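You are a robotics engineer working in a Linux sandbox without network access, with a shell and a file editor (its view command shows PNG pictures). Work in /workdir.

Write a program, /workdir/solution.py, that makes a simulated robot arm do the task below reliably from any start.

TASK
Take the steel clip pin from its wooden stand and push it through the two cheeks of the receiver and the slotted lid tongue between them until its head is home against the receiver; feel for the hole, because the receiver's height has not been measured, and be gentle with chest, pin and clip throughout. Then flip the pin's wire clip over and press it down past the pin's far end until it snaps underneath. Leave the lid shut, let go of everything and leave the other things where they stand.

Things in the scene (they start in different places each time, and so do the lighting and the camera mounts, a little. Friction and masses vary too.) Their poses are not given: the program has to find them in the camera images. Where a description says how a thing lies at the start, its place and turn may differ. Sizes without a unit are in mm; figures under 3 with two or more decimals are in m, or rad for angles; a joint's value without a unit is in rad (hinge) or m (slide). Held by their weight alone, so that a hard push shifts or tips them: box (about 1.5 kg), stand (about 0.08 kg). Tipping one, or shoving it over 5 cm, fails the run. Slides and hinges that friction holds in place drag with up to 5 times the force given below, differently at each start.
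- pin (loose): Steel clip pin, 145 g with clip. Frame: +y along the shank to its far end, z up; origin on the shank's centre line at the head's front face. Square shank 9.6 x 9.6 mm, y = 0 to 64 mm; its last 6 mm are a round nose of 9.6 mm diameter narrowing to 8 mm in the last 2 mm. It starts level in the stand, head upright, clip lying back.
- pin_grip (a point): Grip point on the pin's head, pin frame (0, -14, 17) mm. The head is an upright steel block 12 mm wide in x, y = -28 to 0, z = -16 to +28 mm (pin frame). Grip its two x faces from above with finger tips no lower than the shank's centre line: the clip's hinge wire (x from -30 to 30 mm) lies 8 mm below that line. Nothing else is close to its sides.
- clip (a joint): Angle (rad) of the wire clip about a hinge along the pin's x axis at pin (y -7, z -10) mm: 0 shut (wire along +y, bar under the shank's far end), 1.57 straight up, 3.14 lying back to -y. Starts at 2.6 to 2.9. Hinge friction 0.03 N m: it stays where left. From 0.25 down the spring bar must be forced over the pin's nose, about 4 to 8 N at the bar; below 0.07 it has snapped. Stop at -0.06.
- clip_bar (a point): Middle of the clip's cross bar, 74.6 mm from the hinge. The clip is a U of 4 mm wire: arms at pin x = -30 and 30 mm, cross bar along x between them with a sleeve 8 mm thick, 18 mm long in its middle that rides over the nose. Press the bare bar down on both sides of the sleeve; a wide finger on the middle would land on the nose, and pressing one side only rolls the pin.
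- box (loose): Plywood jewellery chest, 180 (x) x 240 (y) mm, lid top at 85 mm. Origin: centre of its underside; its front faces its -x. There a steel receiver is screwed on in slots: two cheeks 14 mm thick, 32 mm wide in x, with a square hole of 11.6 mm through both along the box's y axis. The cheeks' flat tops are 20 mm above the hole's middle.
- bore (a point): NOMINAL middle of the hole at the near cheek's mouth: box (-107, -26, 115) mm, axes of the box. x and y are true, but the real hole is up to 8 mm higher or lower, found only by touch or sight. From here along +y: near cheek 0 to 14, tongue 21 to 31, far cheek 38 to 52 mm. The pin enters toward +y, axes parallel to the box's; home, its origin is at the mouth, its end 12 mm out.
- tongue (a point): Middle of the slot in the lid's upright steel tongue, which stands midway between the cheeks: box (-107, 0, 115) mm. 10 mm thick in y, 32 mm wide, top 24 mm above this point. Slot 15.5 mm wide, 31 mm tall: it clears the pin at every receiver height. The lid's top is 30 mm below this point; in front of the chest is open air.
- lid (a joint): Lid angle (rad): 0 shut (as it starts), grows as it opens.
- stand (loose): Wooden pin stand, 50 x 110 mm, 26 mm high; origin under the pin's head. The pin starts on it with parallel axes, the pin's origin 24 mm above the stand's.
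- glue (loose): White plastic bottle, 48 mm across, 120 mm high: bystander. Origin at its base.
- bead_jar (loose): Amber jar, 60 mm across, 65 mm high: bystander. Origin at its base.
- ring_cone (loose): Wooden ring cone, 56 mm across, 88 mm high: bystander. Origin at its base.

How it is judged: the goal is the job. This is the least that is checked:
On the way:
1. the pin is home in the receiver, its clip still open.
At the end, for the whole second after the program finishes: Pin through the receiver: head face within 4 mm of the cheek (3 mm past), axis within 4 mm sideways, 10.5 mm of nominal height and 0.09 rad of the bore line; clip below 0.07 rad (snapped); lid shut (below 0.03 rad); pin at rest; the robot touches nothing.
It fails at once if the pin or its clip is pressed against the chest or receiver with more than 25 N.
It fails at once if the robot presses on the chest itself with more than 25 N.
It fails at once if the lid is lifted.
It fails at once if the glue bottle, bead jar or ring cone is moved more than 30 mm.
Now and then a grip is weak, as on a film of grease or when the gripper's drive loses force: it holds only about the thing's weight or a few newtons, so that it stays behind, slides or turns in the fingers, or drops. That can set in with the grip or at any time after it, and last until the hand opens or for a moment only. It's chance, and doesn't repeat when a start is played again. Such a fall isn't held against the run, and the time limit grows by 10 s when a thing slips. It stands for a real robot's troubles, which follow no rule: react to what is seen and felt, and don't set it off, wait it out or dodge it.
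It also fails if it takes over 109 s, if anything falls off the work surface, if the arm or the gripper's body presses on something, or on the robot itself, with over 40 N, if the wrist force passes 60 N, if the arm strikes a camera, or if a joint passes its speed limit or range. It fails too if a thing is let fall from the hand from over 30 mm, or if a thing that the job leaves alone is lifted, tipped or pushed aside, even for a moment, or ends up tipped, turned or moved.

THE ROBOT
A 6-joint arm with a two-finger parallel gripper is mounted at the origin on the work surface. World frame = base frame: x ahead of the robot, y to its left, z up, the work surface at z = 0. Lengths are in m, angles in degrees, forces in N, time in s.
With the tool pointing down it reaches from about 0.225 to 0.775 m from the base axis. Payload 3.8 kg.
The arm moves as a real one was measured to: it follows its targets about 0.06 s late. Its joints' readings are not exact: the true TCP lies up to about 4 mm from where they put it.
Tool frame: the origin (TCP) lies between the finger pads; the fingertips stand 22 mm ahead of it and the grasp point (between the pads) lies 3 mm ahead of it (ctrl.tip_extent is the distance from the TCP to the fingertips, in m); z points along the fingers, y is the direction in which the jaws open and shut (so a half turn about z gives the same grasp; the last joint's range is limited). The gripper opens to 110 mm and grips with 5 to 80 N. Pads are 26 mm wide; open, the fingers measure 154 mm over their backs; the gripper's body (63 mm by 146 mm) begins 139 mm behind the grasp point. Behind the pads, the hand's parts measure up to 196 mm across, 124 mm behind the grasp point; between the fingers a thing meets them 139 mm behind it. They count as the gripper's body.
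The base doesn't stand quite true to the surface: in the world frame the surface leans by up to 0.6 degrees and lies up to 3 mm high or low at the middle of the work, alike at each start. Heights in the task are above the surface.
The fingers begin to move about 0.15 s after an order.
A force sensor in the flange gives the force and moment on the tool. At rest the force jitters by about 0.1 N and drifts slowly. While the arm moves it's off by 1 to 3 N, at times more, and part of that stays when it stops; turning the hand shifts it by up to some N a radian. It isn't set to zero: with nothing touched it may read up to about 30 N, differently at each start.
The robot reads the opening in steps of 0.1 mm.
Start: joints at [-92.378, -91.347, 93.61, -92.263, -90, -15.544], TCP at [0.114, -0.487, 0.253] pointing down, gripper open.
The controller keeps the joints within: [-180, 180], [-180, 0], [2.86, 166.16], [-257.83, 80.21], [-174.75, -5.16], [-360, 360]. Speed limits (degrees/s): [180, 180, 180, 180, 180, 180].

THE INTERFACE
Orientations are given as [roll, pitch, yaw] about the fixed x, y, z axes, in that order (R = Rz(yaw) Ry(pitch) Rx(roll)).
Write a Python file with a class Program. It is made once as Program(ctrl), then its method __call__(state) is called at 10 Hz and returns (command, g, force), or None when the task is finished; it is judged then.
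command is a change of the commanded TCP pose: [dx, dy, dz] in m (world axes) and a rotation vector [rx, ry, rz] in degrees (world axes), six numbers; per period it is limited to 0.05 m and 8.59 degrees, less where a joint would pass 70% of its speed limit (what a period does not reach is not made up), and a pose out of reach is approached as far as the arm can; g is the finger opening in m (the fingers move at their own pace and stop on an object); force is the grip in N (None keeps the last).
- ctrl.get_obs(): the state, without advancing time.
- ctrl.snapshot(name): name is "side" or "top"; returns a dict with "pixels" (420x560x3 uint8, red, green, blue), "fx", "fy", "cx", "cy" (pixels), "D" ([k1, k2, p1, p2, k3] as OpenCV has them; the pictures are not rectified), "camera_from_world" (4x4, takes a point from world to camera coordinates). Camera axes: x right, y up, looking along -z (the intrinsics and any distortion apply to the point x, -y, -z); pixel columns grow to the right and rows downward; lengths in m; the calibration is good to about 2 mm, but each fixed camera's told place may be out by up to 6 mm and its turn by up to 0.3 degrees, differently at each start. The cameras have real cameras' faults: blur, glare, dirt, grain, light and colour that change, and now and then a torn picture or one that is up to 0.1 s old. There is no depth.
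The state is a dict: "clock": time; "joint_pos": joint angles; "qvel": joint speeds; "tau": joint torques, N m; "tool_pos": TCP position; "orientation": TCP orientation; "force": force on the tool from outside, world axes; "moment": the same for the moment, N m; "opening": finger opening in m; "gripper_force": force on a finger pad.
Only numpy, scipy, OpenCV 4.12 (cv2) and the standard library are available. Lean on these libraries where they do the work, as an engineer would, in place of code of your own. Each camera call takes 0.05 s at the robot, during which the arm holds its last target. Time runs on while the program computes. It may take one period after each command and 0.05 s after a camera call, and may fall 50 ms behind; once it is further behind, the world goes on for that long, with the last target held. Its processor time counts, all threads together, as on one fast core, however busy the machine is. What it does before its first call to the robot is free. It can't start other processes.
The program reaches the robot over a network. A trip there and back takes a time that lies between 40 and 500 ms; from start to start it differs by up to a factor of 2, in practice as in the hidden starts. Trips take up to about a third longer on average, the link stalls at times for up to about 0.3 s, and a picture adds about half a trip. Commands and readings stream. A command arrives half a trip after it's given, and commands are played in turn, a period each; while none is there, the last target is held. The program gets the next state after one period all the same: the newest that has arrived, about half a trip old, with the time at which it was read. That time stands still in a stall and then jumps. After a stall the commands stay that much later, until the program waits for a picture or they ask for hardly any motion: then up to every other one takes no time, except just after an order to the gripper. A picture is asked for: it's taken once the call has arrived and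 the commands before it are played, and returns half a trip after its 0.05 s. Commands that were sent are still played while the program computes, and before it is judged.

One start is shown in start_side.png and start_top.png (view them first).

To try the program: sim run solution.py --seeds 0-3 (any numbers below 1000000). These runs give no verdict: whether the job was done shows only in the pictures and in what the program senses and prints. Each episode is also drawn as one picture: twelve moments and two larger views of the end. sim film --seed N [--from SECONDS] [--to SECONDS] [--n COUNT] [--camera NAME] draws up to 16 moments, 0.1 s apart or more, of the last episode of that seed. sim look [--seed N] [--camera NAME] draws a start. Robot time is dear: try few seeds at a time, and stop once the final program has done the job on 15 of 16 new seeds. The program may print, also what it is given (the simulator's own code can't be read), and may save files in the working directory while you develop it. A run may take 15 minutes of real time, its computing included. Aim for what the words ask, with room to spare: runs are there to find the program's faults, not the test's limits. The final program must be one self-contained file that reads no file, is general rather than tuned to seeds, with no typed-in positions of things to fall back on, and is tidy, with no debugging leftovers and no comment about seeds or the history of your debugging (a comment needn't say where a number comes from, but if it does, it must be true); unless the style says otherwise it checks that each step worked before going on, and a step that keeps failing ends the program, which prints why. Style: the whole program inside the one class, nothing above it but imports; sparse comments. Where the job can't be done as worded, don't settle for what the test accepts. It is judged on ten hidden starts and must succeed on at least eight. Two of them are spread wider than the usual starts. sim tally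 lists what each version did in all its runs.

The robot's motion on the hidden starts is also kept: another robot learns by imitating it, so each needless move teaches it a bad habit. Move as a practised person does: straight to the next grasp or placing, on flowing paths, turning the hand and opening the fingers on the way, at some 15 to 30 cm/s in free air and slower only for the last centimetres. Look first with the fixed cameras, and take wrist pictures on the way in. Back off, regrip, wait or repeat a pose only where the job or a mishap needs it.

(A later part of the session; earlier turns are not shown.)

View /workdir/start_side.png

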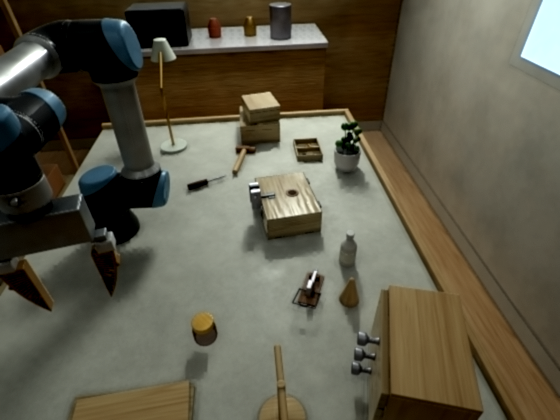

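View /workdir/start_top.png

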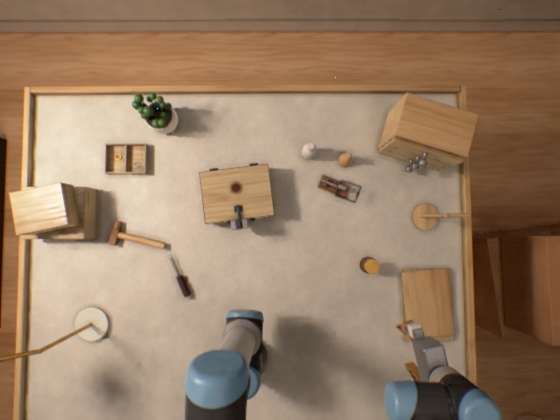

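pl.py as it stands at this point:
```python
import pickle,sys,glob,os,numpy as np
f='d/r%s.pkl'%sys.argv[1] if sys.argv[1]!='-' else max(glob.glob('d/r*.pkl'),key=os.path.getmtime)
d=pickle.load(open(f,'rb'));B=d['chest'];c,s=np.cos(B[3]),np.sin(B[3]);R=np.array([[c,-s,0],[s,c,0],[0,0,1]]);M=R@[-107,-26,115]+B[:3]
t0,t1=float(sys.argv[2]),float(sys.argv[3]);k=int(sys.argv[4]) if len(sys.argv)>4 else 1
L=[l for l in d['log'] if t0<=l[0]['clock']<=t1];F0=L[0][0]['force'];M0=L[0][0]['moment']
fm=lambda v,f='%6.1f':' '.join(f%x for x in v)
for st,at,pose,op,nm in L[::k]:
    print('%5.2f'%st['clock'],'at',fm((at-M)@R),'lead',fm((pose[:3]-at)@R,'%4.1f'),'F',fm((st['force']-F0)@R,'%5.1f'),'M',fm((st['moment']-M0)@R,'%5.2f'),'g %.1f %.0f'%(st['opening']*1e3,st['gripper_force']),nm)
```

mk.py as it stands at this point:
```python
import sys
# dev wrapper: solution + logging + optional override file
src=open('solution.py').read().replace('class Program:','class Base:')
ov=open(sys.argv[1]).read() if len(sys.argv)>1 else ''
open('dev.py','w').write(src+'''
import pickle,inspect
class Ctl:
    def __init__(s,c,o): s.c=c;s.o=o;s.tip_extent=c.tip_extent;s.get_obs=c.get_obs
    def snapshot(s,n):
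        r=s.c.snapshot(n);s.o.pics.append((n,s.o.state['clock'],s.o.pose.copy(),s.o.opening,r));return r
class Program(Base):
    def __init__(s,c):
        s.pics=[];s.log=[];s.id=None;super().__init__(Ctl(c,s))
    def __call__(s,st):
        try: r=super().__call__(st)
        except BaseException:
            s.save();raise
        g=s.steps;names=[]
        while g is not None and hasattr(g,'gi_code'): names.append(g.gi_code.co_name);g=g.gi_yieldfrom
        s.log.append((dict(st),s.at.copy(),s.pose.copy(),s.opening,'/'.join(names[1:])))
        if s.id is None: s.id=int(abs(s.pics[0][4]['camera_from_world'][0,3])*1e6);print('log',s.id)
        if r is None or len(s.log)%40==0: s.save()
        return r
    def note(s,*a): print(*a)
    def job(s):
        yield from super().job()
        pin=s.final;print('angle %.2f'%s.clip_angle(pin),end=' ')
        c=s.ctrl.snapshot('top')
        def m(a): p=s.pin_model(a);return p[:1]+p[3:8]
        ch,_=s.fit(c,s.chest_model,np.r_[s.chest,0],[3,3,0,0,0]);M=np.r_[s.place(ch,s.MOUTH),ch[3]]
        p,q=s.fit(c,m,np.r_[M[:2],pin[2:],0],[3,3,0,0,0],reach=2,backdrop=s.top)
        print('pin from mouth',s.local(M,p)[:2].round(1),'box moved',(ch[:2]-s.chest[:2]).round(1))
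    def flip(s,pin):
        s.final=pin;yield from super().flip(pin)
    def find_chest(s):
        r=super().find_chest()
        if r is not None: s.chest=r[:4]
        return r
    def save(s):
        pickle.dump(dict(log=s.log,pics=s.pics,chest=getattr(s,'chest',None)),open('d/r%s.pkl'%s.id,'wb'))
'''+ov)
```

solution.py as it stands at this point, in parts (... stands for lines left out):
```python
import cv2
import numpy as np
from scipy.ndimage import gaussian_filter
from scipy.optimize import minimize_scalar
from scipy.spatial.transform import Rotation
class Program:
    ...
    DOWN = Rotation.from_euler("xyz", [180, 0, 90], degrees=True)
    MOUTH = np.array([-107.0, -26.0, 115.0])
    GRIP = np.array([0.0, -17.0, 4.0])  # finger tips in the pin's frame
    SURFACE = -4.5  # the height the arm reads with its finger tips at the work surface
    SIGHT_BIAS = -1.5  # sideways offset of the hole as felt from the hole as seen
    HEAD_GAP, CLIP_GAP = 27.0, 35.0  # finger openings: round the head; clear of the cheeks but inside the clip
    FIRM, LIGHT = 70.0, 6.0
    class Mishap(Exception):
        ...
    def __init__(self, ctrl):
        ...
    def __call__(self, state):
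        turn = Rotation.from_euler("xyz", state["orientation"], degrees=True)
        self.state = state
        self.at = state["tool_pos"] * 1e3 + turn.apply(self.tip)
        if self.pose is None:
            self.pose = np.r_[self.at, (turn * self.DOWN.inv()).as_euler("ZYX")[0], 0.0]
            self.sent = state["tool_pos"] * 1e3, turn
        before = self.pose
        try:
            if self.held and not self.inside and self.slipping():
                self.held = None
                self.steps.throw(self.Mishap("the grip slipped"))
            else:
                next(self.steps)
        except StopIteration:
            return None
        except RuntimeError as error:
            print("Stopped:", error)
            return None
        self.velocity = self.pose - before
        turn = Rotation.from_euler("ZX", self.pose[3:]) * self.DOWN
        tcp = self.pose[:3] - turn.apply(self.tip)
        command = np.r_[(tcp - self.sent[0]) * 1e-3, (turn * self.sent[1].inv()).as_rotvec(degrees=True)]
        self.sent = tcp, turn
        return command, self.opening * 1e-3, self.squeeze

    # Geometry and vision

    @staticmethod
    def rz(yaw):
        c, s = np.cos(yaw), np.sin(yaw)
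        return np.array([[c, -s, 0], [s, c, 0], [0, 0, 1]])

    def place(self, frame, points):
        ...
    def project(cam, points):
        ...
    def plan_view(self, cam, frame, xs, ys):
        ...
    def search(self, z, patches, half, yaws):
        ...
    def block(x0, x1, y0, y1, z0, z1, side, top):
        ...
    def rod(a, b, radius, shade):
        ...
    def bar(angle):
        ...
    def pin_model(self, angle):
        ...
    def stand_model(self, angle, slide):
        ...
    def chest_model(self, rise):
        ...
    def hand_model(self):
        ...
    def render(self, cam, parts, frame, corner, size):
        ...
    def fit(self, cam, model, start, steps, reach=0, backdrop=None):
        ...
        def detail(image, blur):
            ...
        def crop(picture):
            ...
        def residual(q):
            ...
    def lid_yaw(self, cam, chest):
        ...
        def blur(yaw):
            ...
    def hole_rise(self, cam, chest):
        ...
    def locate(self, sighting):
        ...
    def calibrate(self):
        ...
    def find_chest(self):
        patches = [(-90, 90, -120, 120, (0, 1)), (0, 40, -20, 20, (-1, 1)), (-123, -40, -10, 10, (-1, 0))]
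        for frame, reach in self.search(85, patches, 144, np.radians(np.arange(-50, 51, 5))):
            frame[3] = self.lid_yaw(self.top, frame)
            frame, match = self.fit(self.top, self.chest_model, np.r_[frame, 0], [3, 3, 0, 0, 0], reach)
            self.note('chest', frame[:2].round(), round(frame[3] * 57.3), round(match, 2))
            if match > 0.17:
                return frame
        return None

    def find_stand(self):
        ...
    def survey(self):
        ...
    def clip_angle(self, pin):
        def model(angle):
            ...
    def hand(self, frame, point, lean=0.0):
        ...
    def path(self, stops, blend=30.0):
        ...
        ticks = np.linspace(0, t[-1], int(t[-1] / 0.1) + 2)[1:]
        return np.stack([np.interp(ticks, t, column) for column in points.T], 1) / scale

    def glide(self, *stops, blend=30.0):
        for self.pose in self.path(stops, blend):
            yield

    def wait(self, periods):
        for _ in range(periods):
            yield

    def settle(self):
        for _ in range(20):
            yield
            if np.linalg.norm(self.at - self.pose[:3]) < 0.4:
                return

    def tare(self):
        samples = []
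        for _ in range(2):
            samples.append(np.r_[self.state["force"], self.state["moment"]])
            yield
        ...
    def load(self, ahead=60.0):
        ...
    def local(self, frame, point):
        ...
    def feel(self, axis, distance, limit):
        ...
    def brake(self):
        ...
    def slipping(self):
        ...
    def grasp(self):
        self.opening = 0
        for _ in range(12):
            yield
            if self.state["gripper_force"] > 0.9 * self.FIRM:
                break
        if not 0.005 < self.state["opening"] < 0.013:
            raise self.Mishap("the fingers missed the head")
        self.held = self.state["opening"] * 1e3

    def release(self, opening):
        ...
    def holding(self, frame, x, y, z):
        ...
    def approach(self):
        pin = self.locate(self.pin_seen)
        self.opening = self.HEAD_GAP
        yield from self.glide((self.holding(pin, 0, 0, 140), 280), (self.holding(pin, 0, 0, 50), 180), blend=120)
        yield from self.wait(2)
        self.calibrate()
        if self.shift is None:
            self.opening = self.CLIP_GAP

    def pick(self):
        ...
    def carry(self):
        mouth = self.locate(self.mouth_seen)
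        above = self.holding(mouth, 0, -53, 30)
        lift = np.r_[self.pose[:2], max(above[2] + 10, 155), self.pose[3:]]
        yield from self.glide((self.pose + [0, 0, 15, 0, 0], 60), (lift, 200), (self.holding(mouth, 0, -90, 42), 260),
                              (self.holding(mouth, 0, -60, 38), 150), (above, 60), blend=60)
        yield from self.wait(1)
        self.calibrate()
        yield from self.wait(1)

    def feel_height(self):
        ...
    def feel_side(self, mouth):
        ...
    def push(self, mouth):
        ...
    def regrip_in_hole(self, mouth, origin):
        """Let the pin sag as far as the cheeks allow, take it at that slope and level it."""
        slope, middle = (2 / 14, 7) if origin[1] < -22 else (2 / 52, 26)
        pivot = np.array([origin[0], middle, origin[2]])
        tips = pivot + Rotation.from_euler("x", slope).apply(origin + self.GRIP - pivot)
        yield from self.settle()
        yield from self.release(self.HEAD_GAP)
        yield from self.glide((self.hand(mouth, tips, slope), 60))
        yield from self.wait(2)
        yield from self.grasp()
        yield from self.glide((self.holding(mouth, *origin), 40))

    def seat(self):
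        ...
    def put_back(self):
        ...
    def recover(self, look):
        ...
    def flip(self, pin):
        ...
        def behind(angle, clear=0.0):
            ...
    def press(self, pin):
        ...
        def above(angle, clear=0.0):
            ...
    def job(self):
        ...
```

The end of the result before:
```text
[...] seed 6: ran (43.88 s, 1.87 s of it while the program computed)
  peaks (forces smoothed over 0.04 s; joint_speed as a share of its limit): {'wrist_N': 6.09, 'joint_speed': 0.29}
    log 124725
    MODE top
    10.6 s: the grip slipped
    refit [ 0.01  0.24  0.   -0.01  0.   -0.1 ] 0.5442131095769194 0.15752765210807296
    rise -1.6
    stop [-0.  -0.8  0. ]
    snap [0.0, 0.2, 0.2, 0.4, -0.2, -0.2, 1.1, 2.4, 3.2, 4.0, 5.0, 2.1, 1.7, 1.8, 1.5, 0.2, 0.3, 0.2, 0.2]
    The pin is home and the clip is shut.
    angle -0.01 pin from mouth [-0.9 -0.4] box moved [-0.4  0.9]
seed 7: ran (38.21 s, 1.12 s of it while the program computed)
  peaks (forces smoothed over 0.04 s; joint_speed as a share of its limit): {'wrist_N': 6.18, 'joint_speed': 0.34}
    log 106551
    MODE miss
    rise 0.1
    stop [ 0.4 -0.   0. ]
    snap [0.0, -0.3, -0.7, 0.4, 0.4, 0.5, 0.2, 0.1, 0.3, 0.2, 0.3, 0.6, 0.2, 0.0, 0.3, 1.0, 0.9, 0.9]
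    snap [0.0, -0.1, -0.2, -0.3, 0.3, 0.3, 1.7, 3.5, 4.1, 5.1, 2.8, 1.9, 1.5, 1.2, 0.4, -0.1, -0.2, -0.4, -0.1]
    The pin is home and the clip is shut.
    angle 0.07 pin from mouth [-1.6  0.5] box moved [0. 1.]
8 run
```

```bash
cd /workdir; cat > ve.py <<'E'
import pickle,sys,cv2,numpy as np,solution
P=solution.Program(type('C',(),{'tip_extent':.022}));V=[]
for id in sys.argv[1:]:
    d=pickle.load(open('d/r%s.pkl'%id,'rb'));pose=d['pics'][-1][2];fr=np.r_[P.place(pose,[0,-73.6,-90.5]),pose[3]];u=[]
    for k in(-1,-2):
        c=d['pics'][k][4];im=cv2.getRectSubPix(c['pixels'],(46,46),tuple(P.project(c,P.place(fr,[0,25,0]))))
        u.append(cv2.resize(cv2.normalize(im,None,0,255,cv2.NORM_MINMAX),(240,240) if len(sys.argv)>5 else (460,460),interpolation=cv2.INTER_CUBIC))
    V.append(np.vstack(u))
n=min(8,len(V))
while len(V)%n:V.append(V[0]*0)
cv2.imwrite('pics/o.png',np.vstack([np.hstack(V[i:i+n]) for i in range(0,len(V),n)])[...,::-1])
E
python3 ve.py 111150 123394 101017 106551; python3 pl.py 103851 5 9.5 | cut -c1-30,50-
```

View /workdir/pics/o.png

```text
 5.04 at   83.4 -496.0  -55.3 5 F   0.0   0.0   0.0 M  0.00  0.00  0.00 g 27.0 0 job/seat/pick/glide
 5.14 at   83.6 -496.6  -63.1 3 F  -0.0  -0.9   1.8 M -0.00  0.02  0.01 g 27.0 0 job/seat/pick/glide
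 5.24 at   83.8 -496.9  -70.0 0 F  -1.0  -1.7   1.9 M -0.00  0.03  0.00 g 27.0 0 job/seat/pick/glide
 5.34 at   83.8 -496.9  -76.9 1 F  -0.5  -0.5   0.2 M  0.01  0.02 -0.00 g 27.0 0 job/seat/pick
 5.44 at   83.7 -496.9  -83.4  F  -0.8  -1.2  -0.6 M  0.01  0.01  0.01 g 27.0 0 job/seat/pick/grasp
 5.54 at   83.7 -496.9  -86.7  F  -0.3  -1.5   0.4 M -0.01  0.00  0.01 g 27.0 0 job/seat/pick/grasp
 5.64 at   83.7 -496.9  -87.1  F  -0.7  -1.6   1.1 M -0.01 -0.00  0.01 g 27.0 0 job/seat/pick/grasp
 5.74 at   83.8 -497.0  -87.0  F  -0.5  -1.7   1.1 M -0.01 -0.02  0.02 g 27.0 0 job/seat/pick/grasp
 5.84 at   83.8 -497.0  -87.0  F  -0.4  -1.7   0.8 M -0.03 -0.03  0.03 g 9.5 70 job/seat/carry/glide
 5.94 at   83.8 -496.9  -87.0  F  -0.5  -1.5   1.1 M  0.03  0.02  0.02 g 9.5 70 job/seat/carry/glide
 6.04 at   83.8 -496.9  -86.9  F   0.1  -2.1  -0.9 M -0.04 -0.01  0.01 g 9.5 70 job/seat/carry/glide
 6.14 at   83.6 -496.8  -84.9  F  -0.5  -1.2  -1.6 M -0.01 -0.01  0.01 g 9.5 70 job/seat/carry/glide
 6.24 at   83.6 -496.9  -79.7  F  -1.1  -1.2  -1.2 M  0.02 -0.04  0.01 g 9.5 70 job/seat/carry/glide
 6.34 at   83.7 -496.9  -73.7  F  -0.6  -1.5  -1.6 M  0.02 -0.01 -0.01 g 9.5 70 job/seat/carry/glide
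 6.44 at   83.6 -496.8  -65.9  F  -0.2  -0.6  -2.6 M  0.03 -0.01 -0.02 g 9.5 70 job/seat/carry/glide
 6.54 at   83.6 -496.8  -53.7  F  -0.1  -1.3  -3.2 M -0.01  0.00  0.01 g 9.5 70 job/seat/carry/glide
 6.64 at   83.7 -496.9  -36.8  F   0.1  -0.4  -0.2 M  0.02 -0.02  0.00 g 11.2 10 job/recover/brake
 6.74 at   83.8 -496.9  -17.5  F  -1.8  -2.8  -0.1 M  0.01  0.01  0.01 g 7.3 70 job/recover/brake
 6.84 at   83.8 -497.0    1.8  F  -0.3  -1.6  -0.3 M  0.05  0.00  0.01 g 7.3 70 job/recover/put_back
 6.94 at   84.0 -497.1   14.9  F  -0.9  -0.4   0.1 M  0.05  0.01 -0.02 g 7.3 70 job/recover/put_back
 7.04 at   83.9 -497.1   20.7 8 F  -0.7  -0.9   0.9 M  0.02  0.01  0.01 g 7.3 70 job/recover/put_back
 7.14 at   83.9 -497.1   19.7 6 F  -1.2  -1.5   0.3 M  0.00  0.01  0.00 g 7.3 70 job/recover/put_back
 7.24 at   83.9 -497.0   13.8 6 F  -1.0  -1.3   1.2 M  0.00  0.05  0.00 g 7.2 70 job/recover/put_back
 7.34 at   83.8 -497.0    4.4 0 F  -1.6  -1.2   0.8 M -0.00  0.05  0.01 g 7.2 70 job/recover/put_back
 7.43 at   83.8 -497.0   -5.6 9 F  -0.6  -1.6   0.7 M  0.01  0.05 -0.00 g 7.2 70 job/recover/put_back
 7.53 at   83.7 -496.9  -16.5 0 F  -0.9  -1.4   0.4 M  0.01  0.02 -0.01 g 7.2 70 job/recover/put_back
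 7.64 at   83.7 -496.9  -28.2 6 F  -0.5  -1.3  -0.2 M  0.01  0.01 -0.00 g 7.2 70 job/recover/put_back
 7.74 at   83.7 -496.9  -39.0 0 F  -0.9  -0.9  -0.7 M  0.01  0.03  0.01 g 7.2 70 job/recover/put_back
 7.84 at   83.7 -496.9  -49.1  F  -1.0  -2.0  -1.5 M -0.01  0.00  0.01 g 7.2 70 job/recover/put_back/settle
 7.94 at   83.6 -496.8  -56.0  F  -0.1  -1.2  -1.3 M -0.01  0.03 -0.01 g 7.2 70 job/recover/put_back/settle
 8.04 at   83.6 -496.8  -58.9  F  -0.4  -0.8  -0.5 M  0.01  0.01 -0.01 g 7.2 70 job/recover/put_back/tare
 8.14 at   83.7 -496.9  -59.3  F  -0.6  -1.2  -0.2 M  0.01  0.03 -0.00 g 7.2 70 job/recover/put_back/tare
 8.24 at   83.7 -496.9  -59.2  F  -0.9  -1.1   0.1 M  0.00  0.03 -0.01 g 7.2 70 job/recover/put_back
 8.34 at   83.7 -496.9  -59.1  F  -0.8  -1.1   0.0 M  0.01  0.03 -0.02 g 7.2 70 job/recover/put_back
 8.44 at   83.8 -496.9  -59.2  F  -0.7  -1.0   0.6 M  0.05  0.01 -0.01 g 11.3 6 job/recover/put_back
 8.53 at   83.8 -496.9  -60.6  F  -0.8  -1.0   0.0 M  0.02  0.03  0.00 g 11.3 6 job/recover/put_back
 8.64 at   83.7 -496.9  -62.8  F  -0.5  -0.8   0.1 M  0.01  0.02 -0.00 g 11.3 6 job/recover/put_back
 8.74 at   83.7 -496.9  -64.9  F  -0.2  -1.2   0.0 M  0.02  0.04 -0.01 g 11.3 6 job/recover/put_back
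 8.84 at   83.7 -496.9  -66.9  F  -0.7  -1.2   0.2 M -0.01  0.05  0.01 g 11.3 6 job/recover/put_back
 8.94 at   83.7 -496.9  -68.9  F  -0.9  -1.3   0.5 M -0.02  0.04 -0.00 g 11.3 6 job/recover/put_back
 9.04 at   83.7 -496.9  -70.9  F  -1.2  -1.0   0.1 M  0.04  0.09  0.01 g 11.3 6 job/recover/put_back
 9.14 at   83.7 -496.9  -72.8  F  -0.8  -1.1   0.6 M  0.05  0.09  0.01 g 11.3 6 job/recover/put_back
 9.23 at   83.7 -496.9  -74.7  F  -1.1  -1.1   0.5 M  0.04  0.08  0.01 g 11.3 6 job/recover/put_back
 9.34 at   83.7 -497.0  -76.8  F  -0.8  -1.2   1.3 M -0.07  0.15  0.03 g 11.3 6 job/recover/put_back
 9.44 at   83.7 -497.0  -78.7  F  -1.6  -1.8   2.0 M -0.16  0.23  0.01 g 11.3 6 job/recover/put_back
```

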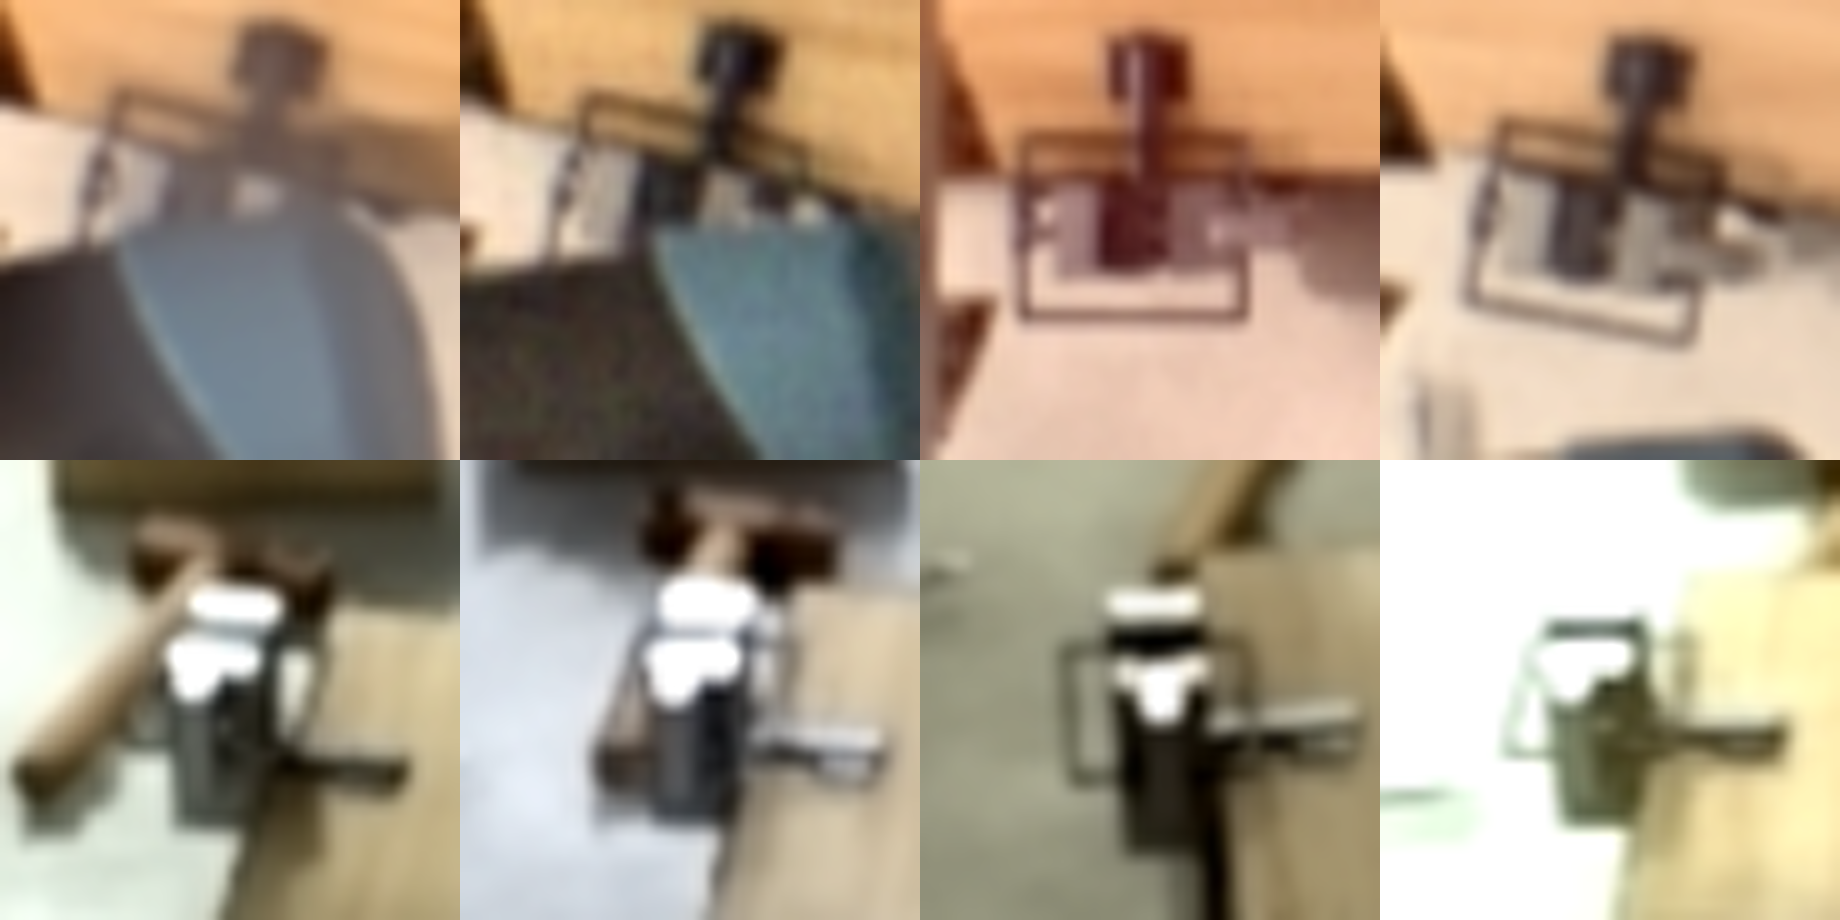

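```bash
cd /workdir; python3 - <<'E'
import re
s=open('solution.py').read()
def rep(a,b):
    global s
    assert s.count(a)==1,(a,s.count(a)); s=s.replace(a,b)
rep("if match > 0.17:","if match > 0.24:")
rep('''    def settle(self):
        for _ in range(20):
            yield
            if np.linalg.norm(self.at - self.pose[:3]) < 0.4:
                return
''','''    def settle(self, within=0.4):
        """Wait for the arm to arrive. What the controller has cut from the commands is sent again."""
        for _ in range(2):
            for _ in range(12):
                yield
                if np.linalg.norm(self.at - self.pose[:3]) < within:
                    return
            if np.linalg.norm(self.at - self.pose[:3]) < 3:
                return
            self.sent = self.reading()
        raise RuntimeError("the arm cannot reach its target")
''')
rep('''        turn = Rotation.from_euler("xyz", state["orientation"], degrees=True)
        self.state = state
        self.at = state["tool_pos"] * 1e3 + turn.apply(self.tip)
''','''        self.state = state
        tcp, turn = self.reading()
        self.at = tcp + turn.apply(self.tip)
''')
rep('''self.sent = state["tool_pos"] * 1e3, turn''','''self.sent = tcp, turn''')
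rep('''    # Geometry and vision
''','''    def reading(self):
        return self.state["tool_pos"] * 1e3, Rotation.from_euler("xyz", self.state["orientation"], degrees=True)

    # Geometry and vision
''')
rep('''        yield from self.wait(2)
        self.calibrate()''','''        yield from self.settle(6)
        self.calibrate()''')
rep('''        yield from self.wait(1)
        self.calibrate()
        yield from self.wait(1)''','''        yield from self.settle(6)
        self.calibrate()
        yield''')
rep('''        yield from self.wait(2)
        cam = self.calibrate()''','''        yield from self.settle(6)
        cam = self.calibrate()''')
rep('''        yield from self.wait(2)
        yield from self.grasp()''','''        yield from self.settle(3)
        yield from self.grasp()''')
rep('''    def wait(self, periods):
        for _ in range(periods):
            yield

''','')
rep('''        for _ in range(12):
            yield
            if self.state["gripper_force"] > 0.9 * self.FIRM:''','''        for _ in range(18):
            yield
            if self.state["gripper_force"] > 0.9 * self.FIRM or self.state["opening"] < 0.004:''')
open('work.py','w').write(s)
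s=re.sub(r'^ *self\.note\(.*\n','',s,flags=re.M)
open('solution.py','w').write(s)
E
sed -i "s/open('solution.py')/open('work.py')/" mk.py; cat solution.py; awk 'length>120' solution.py
```

```text
import cv2
import numpy as np
from scipy.ndimage import gaussian_filter
from scipy.optimize import minimize_scalar
from scipy.spatial.transform import Rotation


class Program:
    """Lengths are in mm, angles in rad. A hand pose is (x, y, z, yaw, lean) of the finger tips."""

    DOWN = Rotation.from_euler("xyz", [180, 0, 90], degrees=True)
    MOUTH = np.array([-107.0, -26.0, 115.0])
    GRIP = np.array([0.0, -17.0, 4.0])  # finger tips in the pin's frame
    SURFACE = -4.5  # the height the arm reads with its finger tips at the work surface
    SIGHT_BIAS = -1.5  # sideways offset of the hole as felt from the hole as seen
    HEAD_GAP, CLIP_GAP = 27.0, 35.0  # finger openings: round the head; clear of the cheeks but inside the clip
    FIRM, LIGHT = 70.0, 6.0

    class Mishap(Exception):
        """The pin is no longer held as it was taken."""

    def __init__(self, ctrl):
        cv2.setNumThreads(1)
        self.ctrl = ctrl
        self.tip = np.array([0, 0, ctrl.tip_extent * 1e3])
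        self.steps = self.job()
        self.state = self.at = self.pose = self.sent = self.zero = None
        self.top = self.side = self.pin_seen = self.mouth_seen = self.taken = None
        self.opening, self.squeeze = 110.0, self.FIRM
        self.shift = self.held = None
        self.velocity, self.inside = np.zeros(5), False

    def __call__(self, state):
        self.state = state
        tcp, turn = self.reading()
        self.at = tcp + turn.apply(self.tip)
        if self.pose is None:
            self.pose = np.r_[self.at, (turn * self.DOWN.inv()).as_euler("ZYX")[0], 0.0]
            self.sent = tcp, turn
        before = self.pose
        try:
            if self.held and not self.inside and self.slipping():
                self.held = None
                self.steps.throw(self.Mishap("the grip slipped"))
            else:
                next(self.steps)
        except StopIteration:
            return None
        except RuntimeError as error:
            print("Stopped:", error)
            return None
        self.velocity = self.pose - before
        turn = Rotation.from_euler("ZX", self.pose[3:]) * self.DOWN
        tcp = self.pose[:3] - turn.apply(self.tip)
        command = np.r_[(tcp - self.sent[0]) * 1e-3, (turn * self.sent[1].inv()).as_rotvec(degrees=True)]
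        self.sent = tcp, turn
        return command, self.opening * 1e-3, self.squeeze

    def reading(self):
        return self.state["tool_pos"] * 1e3, Rotation.from_euler("xyz", self.state["orientation"], degrees=True)

    # Geometry and vision

    @staticmethod
    def rz(yaw):
        c, s = np.cos(yaw), np.sin(yaw)
        return np.array([[c, -s, 0], [s, c, 0], [0, 0, 1]])

    def place(self, frame, points):
        return np.asarray(points, float) @ self.rz(frame[3]).T + frame[:3]

    @staticmethod
    def project(cam, points):
        t = cam["camera_from_world"]
        q = (points @ t[:3, :3].T + t[:3, 3] * 1e3) * [1, -1, -1]
        x, y = q[..., 0] / q[..., 2], q[..., 1] / q[..., 2]
        r = x * x + y * y
        k1, k2, p1, p2, k3 = cam["D"]
        s = 1 + r * (k1 + r * (k2 + r * k3))
        return np.stack([cam["fx"] * (x * s + 2 * p1 * x * y + p2 * (r + 2 * x * x)) + cam["cx"],
                         cam["fy"] * (y * s + p1 * (r + 2 * y * y) + 2 * p2 * x * y) + cam["cy"]], -1)

    def plan_view(self, cam, frame, xs, ys):
        x, y = np.meshgrid(xs, ys)
        uv = self.project(cam, self.place(frame, np.stack([x, y, 0 * x], -1))).astype(np.float32)
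        image = cv2.remap(cam["pixels"].astype(np.float32), uv, None, cv2.INTER_CUBIC,
                          borderMode=cv2.BORDER_REPLICATE)
        return np.log(np.maximum(image, 0) + 10)

    def search(self, z, patches, half, yaws):
        """Likely frames for a pattern of (x0, x1, y0, y1, (brightness, redness)) patches on the plane z.

        A smudged lens may wash out the colour or hide the thing, so later guesses use brightness or the side camera.
        """
        xs, ys = np.arange(150.0, 950, 4), np.arange(-620.0, 560, 4)
        x, y = np.meshgrid(*[np.arange(-half, half + 1, 2.0)] * 2)
        for cam, used in ((self.top, 2), (self.top, 1), (self.side, 2)):
            view = self.plan_view(cam, np.array([0, 0, z + self.SURFACE, 0]), xs, ys)
            channels = (view.mean(2), view[..., 0] - view[..., 2])[:used]
            found, tried = [], []
            for yaw in yaws:
                u, v = np.cos(yaw) * x + np.sin(yaw) * y, np.cos(yaw) * y - np.sin(yaw) * x
                pattern = np.zeros(x.shape + (2,), np.float32)
                for x0, x1, y0, y1, value in patches:
                    pattern[(u > x0) & (u < x1) & (v > y0) & (v < y1)] = value
                patterns = cv2.split(cv2.GaussianBlur(pattern, (0, 0), 1.2)[::2, ::2])
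                score = sum(cv2.matchTemplate(c, p, cv2.TM_CCOEFF_NORMED) for c, p in zip(channels, patterns))
                _, best, _, (i, j) = cv2.minMaxLoc(score)
                found.append((best, xs[i] + half, ys[j] + half, self.SURFACE, yaw))
            for _, *frame in sorted(found, reverse=True):
                if len(tried) < 3 and all(np.hypot(*(other[:2] - frame[:2])) > half / 2 for other in tried):
                    tried.append(np.array(frame))
                    yield np.array(frame), 0 if cam is self.top else 6

    @staticmethod
    def block(x0, x1, y0, y1, z0, z1, side, top):
        corners = np.array([(x, y, z) for z in (z0, z1) for x in (x0, x1) for y in (y0, y1)], float)
        return [(side, corners), (top, corners[4:])]

    @staticmethod
    def rod(a, b, radius, shade):
        ball = np.vstack([np.eye(3), -np.eye(3)]) * radius
        return [(shade, np.vstack([ball + a, ball + b]))]

    @staticmethod
    def bar(angle):
        return np.array([0, -7 + 74.6 * np.cos(angle), -10 + 74.6 * np.sin(angle)])

    def pin_model(self, angle):
        """A model is a list of (shade, convex part), painted in order."""
        hinge, bar, x = np.array([0, -7, -10]), self.bar(angle), np.array([30, 0, 0])
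        return (self.rod(hinge - x, hinge + x, 2.2, 1) + self.block(-4.8, 4.8, 0, 63, -4.8, 4.8, 2, 3)
                + self.block(-6, 6, -28, 0, -16, 28, 2, 3) + self.rod(hinge - x, bar - x, 2.2, 1)
                + self.rod(hinge + x, bar + x, 2.2, 1) + self.rod(bar - x, bar + x, 2.2, 1)
                + self.rod(bar - x / 5, bar + x / 5, 4, 1))

    def stand_model(self, angle, slide):
        return self.block(-25, 25, slide - 47, slide + 63, -24, -16, 4, 5) + self.pin_model(angle)

    def chest_model(self, rise):
        a = np.linspace(0, 2 * np.pi, 16)
        inlay = np.c_[18.6 + 21 * np.cos(a), 21 * np.sin(a), 86 + 0 * a]
        return (self.block(-90, 90, -120, 120, 3, 85, 1, 2) + [(3, inlay)]
                + self.block(-92, -44, -5, 5, 85, 92, 4, 4) + self.block(-66, -42, -13, 13, 85, 88, 4, 4)
                + self.block(-123, -91, 12, 26, 70 + rise, 135 + rise, 5, 6)
                + self.block(-123, -91, -5, 5, 85, 139, 4, 4)
                + self.block(-123, -91, -26, -12, 70 + rise, 135 + rise, 5, 6))

    def hand_model(self):
        parts, outline = [], [(0, 6), (3.5, 6), (22, 46), (37, 91), (37, 117), (0, 117)]
        for sign in (-1, 1):
            pad = sign * self.state["opening"] * 500
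            inner, outer = pad + sign * 12.5, pad + sign * 40.5
            parts += [(1, np.array([(pad + sign * x, y, z) for x, z in outline + [(0, 156)] for y in (-13, 13)])),
                      (2, np.array([(pad + sign * x, -13, z) for x, z in outline]))]
            parts += self.block(inner, outer, -13, 13, 117, 141, 3, 3)
            parts += self.block(inner, outer, -13, 13, 141, 166, 4, 4)
        return (parts + self.block(-73, 73, -31.5, 31.5, 164, 229, 5, 6)
                + self.block(-73, 73, -31.5, -31.5, 164, 229, 7, 7)[:1])

    def render(self, cam, parts, frame, corner, size):
        uv = self.project(cam, self.place(frame, np.vstack([p for _, p in parts])))
        uv = np.round(((uv - corner + 0.5) * 4 - 0.5) * 16).astype(np.int32)
        image, i = np.zeros((size[1] * 4, size[0] * 4), np.uint8), 0
        for shade, points in parts:
            cv2.fillConvexPoly(image, cv2.convexHull(uv[i:i + len(points)]), shade, cv2.LINE_8, 4)
            i += len(points)
        return np.dstack([cv2.resize(cv2.compare(image, s, cv2.CMP_EQ), size, interpolation=cv2.INTER_AREA)
                          for s in sorted({s for s, _ in parts})]).astype(np.float32) / 255

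    def fit(self, cam, model, start, steps, reach=0, backdrop=None):
        """Match model(*shape) at a frame to the picture; start = frame + shape, a zero step fixes an entry.

        Returns the entries and the share of the picture's detail that the model explains.
        """
        def detail(image, blur):
            return (cv2.GaussianBlur(image, (0, 0), blur)
                    - cv2.GaussianBlur(image, (0, 0), 2.5)).reshape(image.shape[:2] + (-1,))

        def crop(picture):
            patch = np.sqrt(cv2.getRectSubPix(picture["pixels"], size, corner + (np.array(size) - 1) / 2,
                                              patchType=cv2.CV_32F))
            return 2.5 * patch - 1.5 * patch.mean(2, keepdims=True)

        def residual(q):
            layers = self.render(cam, model(*q[4:]), q, corner, size)
            a = detail(layers, 0.85)[near]
            if backdrop:
                a = np.c_[a, detail(behind * (1 - layers.sum(2, keepdims=True)), 0.6)[near]]
            return (seen - a @ np.linalg.solve(a.T @ a + 1e-3 * np.eye(a.shape[1]), a.T @ seen)).ravel()

        p, moves = np.array(start, float), np.diag(steps)[np.flatnonzero(steps)]
        for sweep in (reach, 0):
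            uv = self.project(cam, self.place(p, np.vstack([v for _, v in model(*p[4:])])))
            corner = np.floor(uv.min(0)).astype(int) - 8 - sweep
            size = tuple(np.ceil(uv.max(0)).astype(int) + 8 + sweep - corner)
            shape = self.render(cam, model(*p[4:]), p, corner, size).sum(2) > 0.5
            near = cv2.dilate(shape.astype(np.uint8), np.ones((9 + 2 * sweep,) * 2)) > 0
            seen, behind = detail(crop(cam), 0.5)[near], backdrop and crop(backdrop) / 16
            grid = range(-sweep, sweep + 1, 2) if sweep else [0]
            p = min((p + i * moves[0] + j * moves[1] for i in grid for j in grid),
                    key=lambda q: np.sum(residual(q) ** 2))
            for _ in range(6):
                r = residual(p)
                slope = np.stack([residual(p + m / 2) - residual(p - m / 2) for m in moves], 1)
                weight = 1 / np.hypot(1, r / (2 * r.std()))
                move = np.clip(-1.5 * np.linalg.lstsq(slope * weight[:, None], r * weight, rcond=None)[0], -1, 1)
                p = p + move @ moves
                if np.abs(move).max() < 0.04:
                    break
        return p, 1 - np.sum(r ** 2) / np.sum(seen ** 2)

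    def lid_yaw(self, cam, chest):
        """The yaw at which the lid's four edges are sharpest when averaged along their length."""
        def blur(yaw):
            frame, total, across = np.r_[chest[:3] + [0, 0, 85], yaw], 0, np.arange(-8.0, 8.1)
            along_x, along_y = np.arange(-84.0, 85, 2), np.r_[-114.0:-44:2, 46.0:115:2]
            for sign in (-1, 1):
                for strip in (self.plan_view(cam, frame, sign * 90 + across, along_y).mean(0),
                              self.plan_view(cam, frame, along_x, sign * 120 + across).mean(1)):
                    slope = np.diff(strip, axis=0) * np.hanning(len(across) + 1)[1:-1, None] ** 0.25
                    total -= np.log(np.sum(slope ** 2) + 1e-3)
            return total

        yaw = min(chest[3] + np.arange(-0.07, 0.071, 0.01), key=blur)
        return minimize_scalar(blur, bounds=(yaw - 0.01, yaw + 0.01), options={"xatol": 2e-4}).x

    def hole_rise(self, cam, chest):
        """Height of the hole above nominal, taken as the roundest spot on the near cheek's face."""
        x, z = np.meshgrid(*[np.arange(-24, 24.1, 0.25)] * 2)
        uv = self.project(cam, self.place(chest, self.MOUTH + np.dstack([x, 0 * x, z]))).astype(np.float32)
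        face = np.log(cv2.remap(cam["pixels"].mean(2), uv, None, cv2.INTER_CUBIC).clip(0) + 10)
        zz, xx, xz = (gaussian_filter(face, 14, order) for order in ((2, 0), (0, 2), (1, 1)))
        i = np.argmax(np.where((np.abs(x) <= 4) & (np.abs(z) <= 10.5), zz * xx - xz ** 2, -1))
        return z.flat[i]

    def locate(self, sighting):
        """The frame nearest to both cameras' rays; the side ray counts most once the hand has calibrated it."""
        a, b = np.diag([0, 0, 100.0]), np.array([0, 0, 100 * sighting[0][2]])
        shift, trust = (0, 1) if self.shift is None else (self.shift, 6)
        for cam, seen, offset, weight in zip((self.top, self.side), sighting, (0, shift), (1, trust)):
            ray = seen[:3] - np.linalg.inv(cam["camera_from_world"])[:3, 3] * 1e3
            across = weight * (np.eye(3) - np.outer(ray, ray) / (ray @ ray))
            a, b = a + across, b + across @ (seen[:3] - offset)
        return np.r_[np.linalg.solve(a, b)[:2], sighting[0][2:4]]

    def calibrate(self):
        """Measure how far the side camera sees the resting hand from where the arm reads it."""
        for _ in range(3):
            cam = self.ctrl.snapshot("side")
            seen, match = self.fit(cam, self.hand_model, self.pose[:4], [3, 0, 3, 0], reach=6, backdrop=self.side)
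            shift = seen[:3] - self.pose[:3]
            if match > 0.2 and (self.shift is None or np.all(np.abs(shift - self.shift) < [5, 1, 9])):
                self.shift = shift
                break
        return cam

    def find_chest(self):
        patches = [(-90, 90, -120, 120, (0, 1)), (0, 40, -20, 20, (-1, 1)), (-123, -40, -10, 10, (-1, 0))]
        for frame, reach in self.search(85, patches, 144, np.radians(np.arange(-50, 51, 5))):
            frame[3] = self.lid_yaw(self.top, frame)
            frame, match = self.fit(self.top, self.chest_model, np.r_[frame, 0], [3, 3, 0, 0, 0], reach)
            if match > 0.24:
                return frame
        return None

    def find_stand(self):
        patches = [(-25, 25, -55, 55, (-1, 1)), (-5, 5, -45, 50, (-0.3, 0.2))]
        for frame, reach in self.search(10, patches, 72, np.radians(np.arange(-84, 85, 6))):
            start = np.r_[self.place(frame, [0, -8, 24]), frame[3], 2.75, 0]
            frame, match = self.fit(self.top, self.stand_model, start, [3, 3, 0, 0.05, 0, 0], reach)
            if match > 0.5:
                return frame
        return None

    def survey(self):
        for _ in range(4):
            self.top, self.side = self.ctrl.snapshot("top"), self.ctrl.snapshot("side")
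            chest, pin = self.find_chest(), self.find_stand()
            if chest is None or pin is None:
                continue
            pin_side, pin_match = self.fit(self.side, self.stand_model, pin, [3, 4, 0, 0, 0.05, 0], reach=8)
            apart = np.r_[pin_side[:2] - pin[:2], 0, 0, 0]
< truncated lines 284-320 >
...         n = max(int(np.linalg.norm(b - a) * 2), 1)
            points.extend(np.linspace(a, b, n, endpoint=False))
            limits.extend([speed] * n)
        points, limits = np.array(points + [knots[-1]]), np.array(limits + [0.0])
        n = min(int(blend), len(points) - 1)
        padded = np.pad(points, ((n, n), (0, 0)), "reflect", reflect_type="odd")
        points = cv2.blur(padded, (1, 2 * n + 1))[n:n + len(points)]
        s = np.r_[0, np.cumsum(np.linalg.norm(np.diff(points, axis=0), axis=1) + 1e-9)]
        limits[0], accel = 0, 500
        v2 = np.minimum(np.minimum.accumulate(limits ** 2 - 2 * accel * s) + 2 * accel * s,
                        np.minimum.accumulate((limits ** 2 + 2 * accel * s)[::-1])[::-1] - 2 * accel * s)
        v = np.sqrt(np.maximum(v2, 4))
        t = np.r_[0, np.cumsum(2 * np.diff(s) / (v[1:] + v[:-1]))]
        ticks = np.linspace(0, t[-1], int(t[-1] / 0.1) + 2)[1:]
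        return np.stack([np.interp(ticks, t, column) for column in points.T], 1) / scale

    def glide(self, *stops, blend=30.0):
        for self.pose in self.path(stops, blend):
            yield

    def settle(self, within=0.4):
        """Wait for the arm to arrive. What the controller has cut from the commands is sent again."""
        for _ in range(2):
            for _ in range(12):
                yield
                if np.linalg.norm(self.at - self.pose[:3]) < within:
                    return
            if np.linalg.norm(self.at - self.pose[:3]) < 3:
                return
            self.sent = self.reading()
        raise RuntimeError("the arm cannot reach its target")

    def tare(self):
        samples = []
        for _ in range(2):
            samples.append(np.r_[self.state["force"], self.state["moment"]])
            yield
        self.zero = np.mean(samples + [np.r_[self.state["force"], self.state["moment"]]], 0)

    def load(self, ahead=60.0):
        """Force on the hand in its own level axes. The level parts come from the moment, which is less noisy."""
        wrench = np.r_[self.state["force"], self.state["moment"]] - self.zero
        force, moment = wrench.reshape(2, 3) @ self.rz(self.pose[3])
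        return np.array([-moment[1] / 0.325, (moment[0] - ahead * 1e-3 * force[2]) / 0.325, force[2]])

    def local(self, frame, point):
        return (point[:3] - frame[:3]) @ self.rz(frame[3])

    def feel(self, axis, distance, limit):
        """Creep along an axis of the hand until it meets something; returns the tips' place at first touch."""
        axis = np.array(axis, float)
        way, start = self.rz(self.pose[3]) @ axis, self.pose[:3].copy()
        yield from self.tare()
        while (self.at - start) @ way < distance:
            push = -self.load() @ axis
            if push > limit:
                return self.at - way * push / 6
            lead = (self.pose[:3] - self.at) @ way
            self.pose = self.pose + np.r_[way * np.clip(1.8 - lead, 0, 0.5), 0, 0]
            yield
        return None

    def brake(self):
        velocity = self.velocity
        if np.linalg.norm(velocity[:3]) > 12:
            for share in (0.6, 0.25):
                self.pose = self.pose + share * velocity
                yield

    def slipping(self):
        return self.state["gripper_force"] < 0.85 * self.squeeze or abs(self.state["opening"] * 1e3 - self.held) > 1.5

    def grasp(self):
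        self.opening = 0
        for _ in range(18):
            yield
            if self.state["gripper_force"] > 0.9 * self.FIRM or self.state["opening"] < 0.004:
                break
        if not 0.005 < self.state["opening"] < 0.013:
            raise self.Mishap("the fingers missed the head")
        self.held = self.state["opening"] * 1e3

    def release(self, opening):
        self.held, self.opening = None, opening
        for _ in range(20):
            yield
            if self.state["opening"] > 0.0125:
                self.squeeze = self.FIRM
                return
        raise RuntimeError("the fingers do not open")

    # The job

    def holding(self, frame, x, y, z):
        """The hand pose that puts the held pin's origin at (x, y, z) of a frame."""
        return self.hand(frame, self.GRIP + [x, y, z])

    def approach(self):
        pin = self.locate(self.pin_seen)
        self.opening = self.HEAD_GAP
        yield from self.glide((self.holding(pin, 0, 0, 140), 280), (self.holding(pin, 0, 0, 50), 180), blend=120)
        yield from self.settle(6)
        self.calibrate()
        if self.shift is None:
            self.opening = self.CLIP_GAP

    def pick(self):
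        self.taken = self.locate(self.pin_seen)
        grip = self.holding(self.taken, 0, 0, 0)
        if self.pose[2] > grip[2] + 35:
            yield from self.glide((grip + [0, 0, 28, 0, 0], 120), (grip, 70))
        else:
            yield from self.glide((grip, 70))
        yield
        yield from self.grasp()

    def carry(self):
        mouth = self.locate(self.mouth_seen)
        above = self.holding(mouth, 0, -53, 30)
        lift = np.r_[self.pose[:2], max(above[2] + 10, 155), self.pose[3:]]
        yield from self.glide((self.pose + [0, 0, 15, 0, 0], 60), (lift, 200), (self.holding(mouth, 0, -90, 42), 260),
                              (self.holding(mouth, 0, -60, 38), 150), (above, 60), blend=60)
        yield from self.settle(6)
        self.calibrate()
        yield

    def feel_height(self):
        """Lay the shank's end on the near cheek's top, then line up before the hole."""
        mouth = self.locate(self.mouth_seen)
        above_cheek = self.GRIP[2] + 4.8 + 20
        lowest = self.SURFACE + self.MOUTH[2] - 12 + above_cheek
        touch = yield from self.feel([0, 0, -1], self.pose[2] - lowest, 1.5)
        if touch is None or touch[2] > lowest + 24:
            raise self.Mishap("the pin is not level in the fingers")
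        mouth[2] = touch[2] - above_cheek
        yield from self.glide((self.holding(mouth, 0, -55, 29), 60), (self.holding(mouth, 0, -74, 29), 90),
                              (self.holding(mouth, 0, -74, 0), 90), (self.holding(mouth, 0, -69, 0), 40), blend=8)
        return mouth

    def feel_side(self, mouth):
        """Touch the near cheek's outer side with the shank, then line up before the hole."""
        yield from self.glide((self.holding(mouth, 0, -72, 0), 60), (self.holding(mouth, -28, -72, 0), 90),
                              (self.holding(mouth, -28, -53, 0), 60), blend=6)
        yield from self.settle()
        touch = yield from self.feel([1, 0, 0], 15, 0.7)
        if touch is None:
            raise self.Mishap("the cheek was not felt")
        offset = self.local(mouth, touch)[0] + 20.8
        mouth = np.r_[self.place(mouth, [offset, 0, 0]), mouth[3]]
        yield from self.glide((self.holding(mouth, -25, -55, 0), 60), (self.holding(mouth, -25, -74, 0), 90),
                              (self.holding(mouth, 0, -74, 0), 90), (self.holding(mouth, 0, -69, 0), 40), blend=6)
        return mouth

    def push(self, mouth):
        """Push the pin along the bore, giving way sideways, until it meets resistance or needs a fresh grip.

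        Returns its origin's place in the mouth's frame, and whether it met resistance under a sound grip.
        """
        yield from self.settle()
        yield from self.tare()
        weak, deadline = False, self.state["clock"] + 15
        while self.state["clock"] < deadline:
            origin, aim = self.local(mouth, self.at) - self.GRIP, self.local(mouth, self.pose) - self.GRIP
            depth = origin[1]
            self.inside = depth > -58
            weak = weak or self.slipping()
            load = self.load(ahead=np.clip(-depth, 0, 60) + 17)
            if -load[1] > 2.5:
                aim[1] = depth + load[1] / 10
                self.pose = self.holding(mouth, *aim)
                return aim, not weak
            supported = -42 < aim[1] < -31 or depth > -20
            if weak and supported or depth > 7:
                return aim, False
            # Creep where the nose enters each cheek and where the head comes home.
            creep_from = -70 if depth < -60 else -29 if depth < -25 else -4
            give = 0.03 * (load - np.clip(load, [-0.5, 0, -1.2], [0.5, 0, 1.2])).clip(-5, 5)
            give[1] = np.clip(np.clip(creep_from, depth + 2.2, depth + 10) - aim[1], 0, 3 if aim[1] < creep_from else 0.7)
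            self.pose = self.holding(mouth, *(aim + give))
            yield
        raise RuntimeError("the arm does not follow")

    def regrip_in_hole(self, mouth, origin):
        """Let the pin sag as far as the cheeks allow, take it at that slope and level it."""
        slope, middle = (2 / 14, 7) if origin[1] < -22 else (2 / 52, 26)
        pivot = np.array([origin[0], middle, origin[2]])
        tips = pivot + Rotation.from_euler("x", slope).apply(origin + self.GRIP - pivot)
        yield from self.settle()
        yield from self.release(self.HEAD_GAP)
        yield from self.glide((self.hand(mouth, tips, slope), 60))
        yield from self.settle(3)
        yield from self.grasp()
        yield from self.glide((self.holding(mouth, *origin), 40))

    def seat(self):
        """Take the pin and push it home. Returns its frame there."""
        yield from self.pick()
        yield from self.carry()
        mouth = yield from self.feel_height()
        side_felt = False
        for _ in range(5):
            origin, stopped = yield from self.push(mouth)
            if stopped and origin[1] > -7:
                return np.r_[self.place(mouth, origin * [1, 0.5, 1]), mouth[3]]
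            if origin[1] > -46:
                origin[1] = min(origin[1] - 1, -4)
                yield from self.glide((self.holding(mouth, *origin), 40))
                yield from self.regrip_in_hole(mouth, origin)
                continue
            self.inside = False
            if side_felt or origin[1] > -57:
                raise self.Mishap("the pin does not enter the hole")
            mouth, side_felt = (yield from self.feel_side(mouth)), True
        raise RuntimeError("the pin keeps jamming in the receiver")

    def put_back(self):
        """Set the pin down where it was taken, under a light grip so that it levels itself."""
        grip = self.holding(self.taken, 0, 0, 0)
        stops = [(grip + [0, 0, 28, 0, 0], 120)] if self.pose[2] > grip[2] + 28 else []
        if np.linalg.norm(self.pose[:2] - grip[:2]) > 3:
            back = self.pose + np.r_[self.rz(self.pose[3]) @ [0, -30, 0], 0, 0]
            stops = [(back, 100), (np.r_[back[:2], 170, back[3:]], 150), (np.r_[grip[:2], 170, grip[3:]], 200)] + stops
        for self.pose in self.path(stops) if stops else ():
            yield
            if self.state["opening"] < 0.004:
                return
        yield from self.settle()
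        yield from self.tare()
        self.squeeze, floor = self.LIGHT, grip[2] + 2
        while self.at[2] > floor + 2 and self.load()[2] < 5 and self.state["opening"] > 0.004:
            self.pose = np.r_[self.pose[:2], max(self.pose[2] - 2, self.at[2] - 7, floor), self.pose[3:]]
            yield

    def recover(self, look):
        """Get the pin back into its stand and the open hand over it."""
        if self.inside:
            raise RuntimeError("the pin is stuck part of the way in")
        yield from self.brake()
        look = look or self.pose[2] > self.taken[2] + 35
        if self.state["opening"] > 0.004:
            yield from self.put_back()
        yield from self.release(self.HEAD_GAP)
        if not look:
            return
        above = self.holding(self.taken, 0, 0, 90)
        if np.linalg.norm(self.pose[:2] - above[:2]) > 30:
            raise RuntimeError("the pin was dropped away from its stand")
        yield from self.glide((above, 180))
        yield from self.settle(6)
        cam = self.calibrate()
        top, side = self.pin_seen
        now, match = self.fit(cam, self.stand_model, side, [3, 4, 0, 0.05, 0.05, 3], reach=2)
        _, empty = self.fit(cam, lambda *shape: self.stand_model(*shape)[:2], now, [3, 4, 0, 0.05, 0, 0])
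        if match < empty + 0.08:
            raise RuntimeError("the pin is no longer in its stand")
        self.pin_seen = top + now - side, now

    def flip(self, pin):
        """Get behind the bar and sweep it up and over with the fingers' front edges."""
        def behind(angle, clear=0.0):
            lean, depth = np.interp(angle, [1.2, 2.4], [0, 0.38]), np.interp(angle, [0.9, 1.6, 2.95], [9, 8, 12])
            offset = Rotation.from_euler("x", lean).apply([0, 15 + clear, depth])
            return self.hand(pin, self.bar(angle) - offset, lean)

        height = max(48, self.local(pin, self.pose)[2])
        yield from self.glide((self.hand(pin, [0, -22, height]), 150), (self.hand(pin, [0, -110, height], 0.3), 220),
                              (self.hand(pin, [0, -120, 25], 0.38), 160), (behind(2.95, 8), 100),
                              *[(behind(a), 50 if a > 2.5 else 100) for a in np.linspace(2.95, 0.9, 20)], blend=16)

    def press(self, pin):
        """Step onto the bar, a finger each side of the sleeve, and press it past the nose. True if a snap was felt."""
        def above(angle, clear=0.0):
            return self.hand(pin, self.bar(angle) + [0, np.interp(angle, [0.45, 0.9], [6, -4]), 2 + clear])

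        stops = [(self.hand(pin, self.bar(0.9) + [0, -19, 11]), 80), (above(0.9, 11), 80)]
        stops += [(above(a), 70 if a > 0.27 else 14) for a in np.linspace(0.85, -0.02, 19)]
        forces = []
        for self.pose in self.path(stops, 8):
            yield
            if self.local(pin, self.at)[2] < 14:
                forces.append(self.state["force"][2])
                if forces[-1] - forces[0] > 13:
                    return False
        for _ in range(3):
            yield
            forces.append(self.state["force"][2])
        return max(forces) - max(forces[0], forces[-1]) > 2.5

    def job(self):
        self.survey()
        yield from self.approach()
        for attempt in range(5):
            try:
                pin = yield from self.seat()
                break
            except self.Mishap as mishap:
                print(f"{self.state['clock']:.1f} s: {mishap}")
                self.held = None
                yield from self.recover(look=attempt > 0)
        else:
            raise RuntimeError("the pin could not be seated")
        yield from self.release(self.CLIP_GAP)
        for _ in range(2):
            yield from self.flip(pin)
            snapped = yield from self.press(pin)
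            yield from self.glide((self.pose + [0, 0, 100, 0, 0], 200))
            if snapped or self.clip_angle(pin) < 0.09:
                print("The pin is home and the clip is shut.")
                return
        raise RuntimeError("the clip does not snap")
            give[1] = np.clip(np.clip(creep_from, depth + 2.2, depth + 10) - aim[1], 0, 3 if aim[1] < creep_from else 0.7)
```

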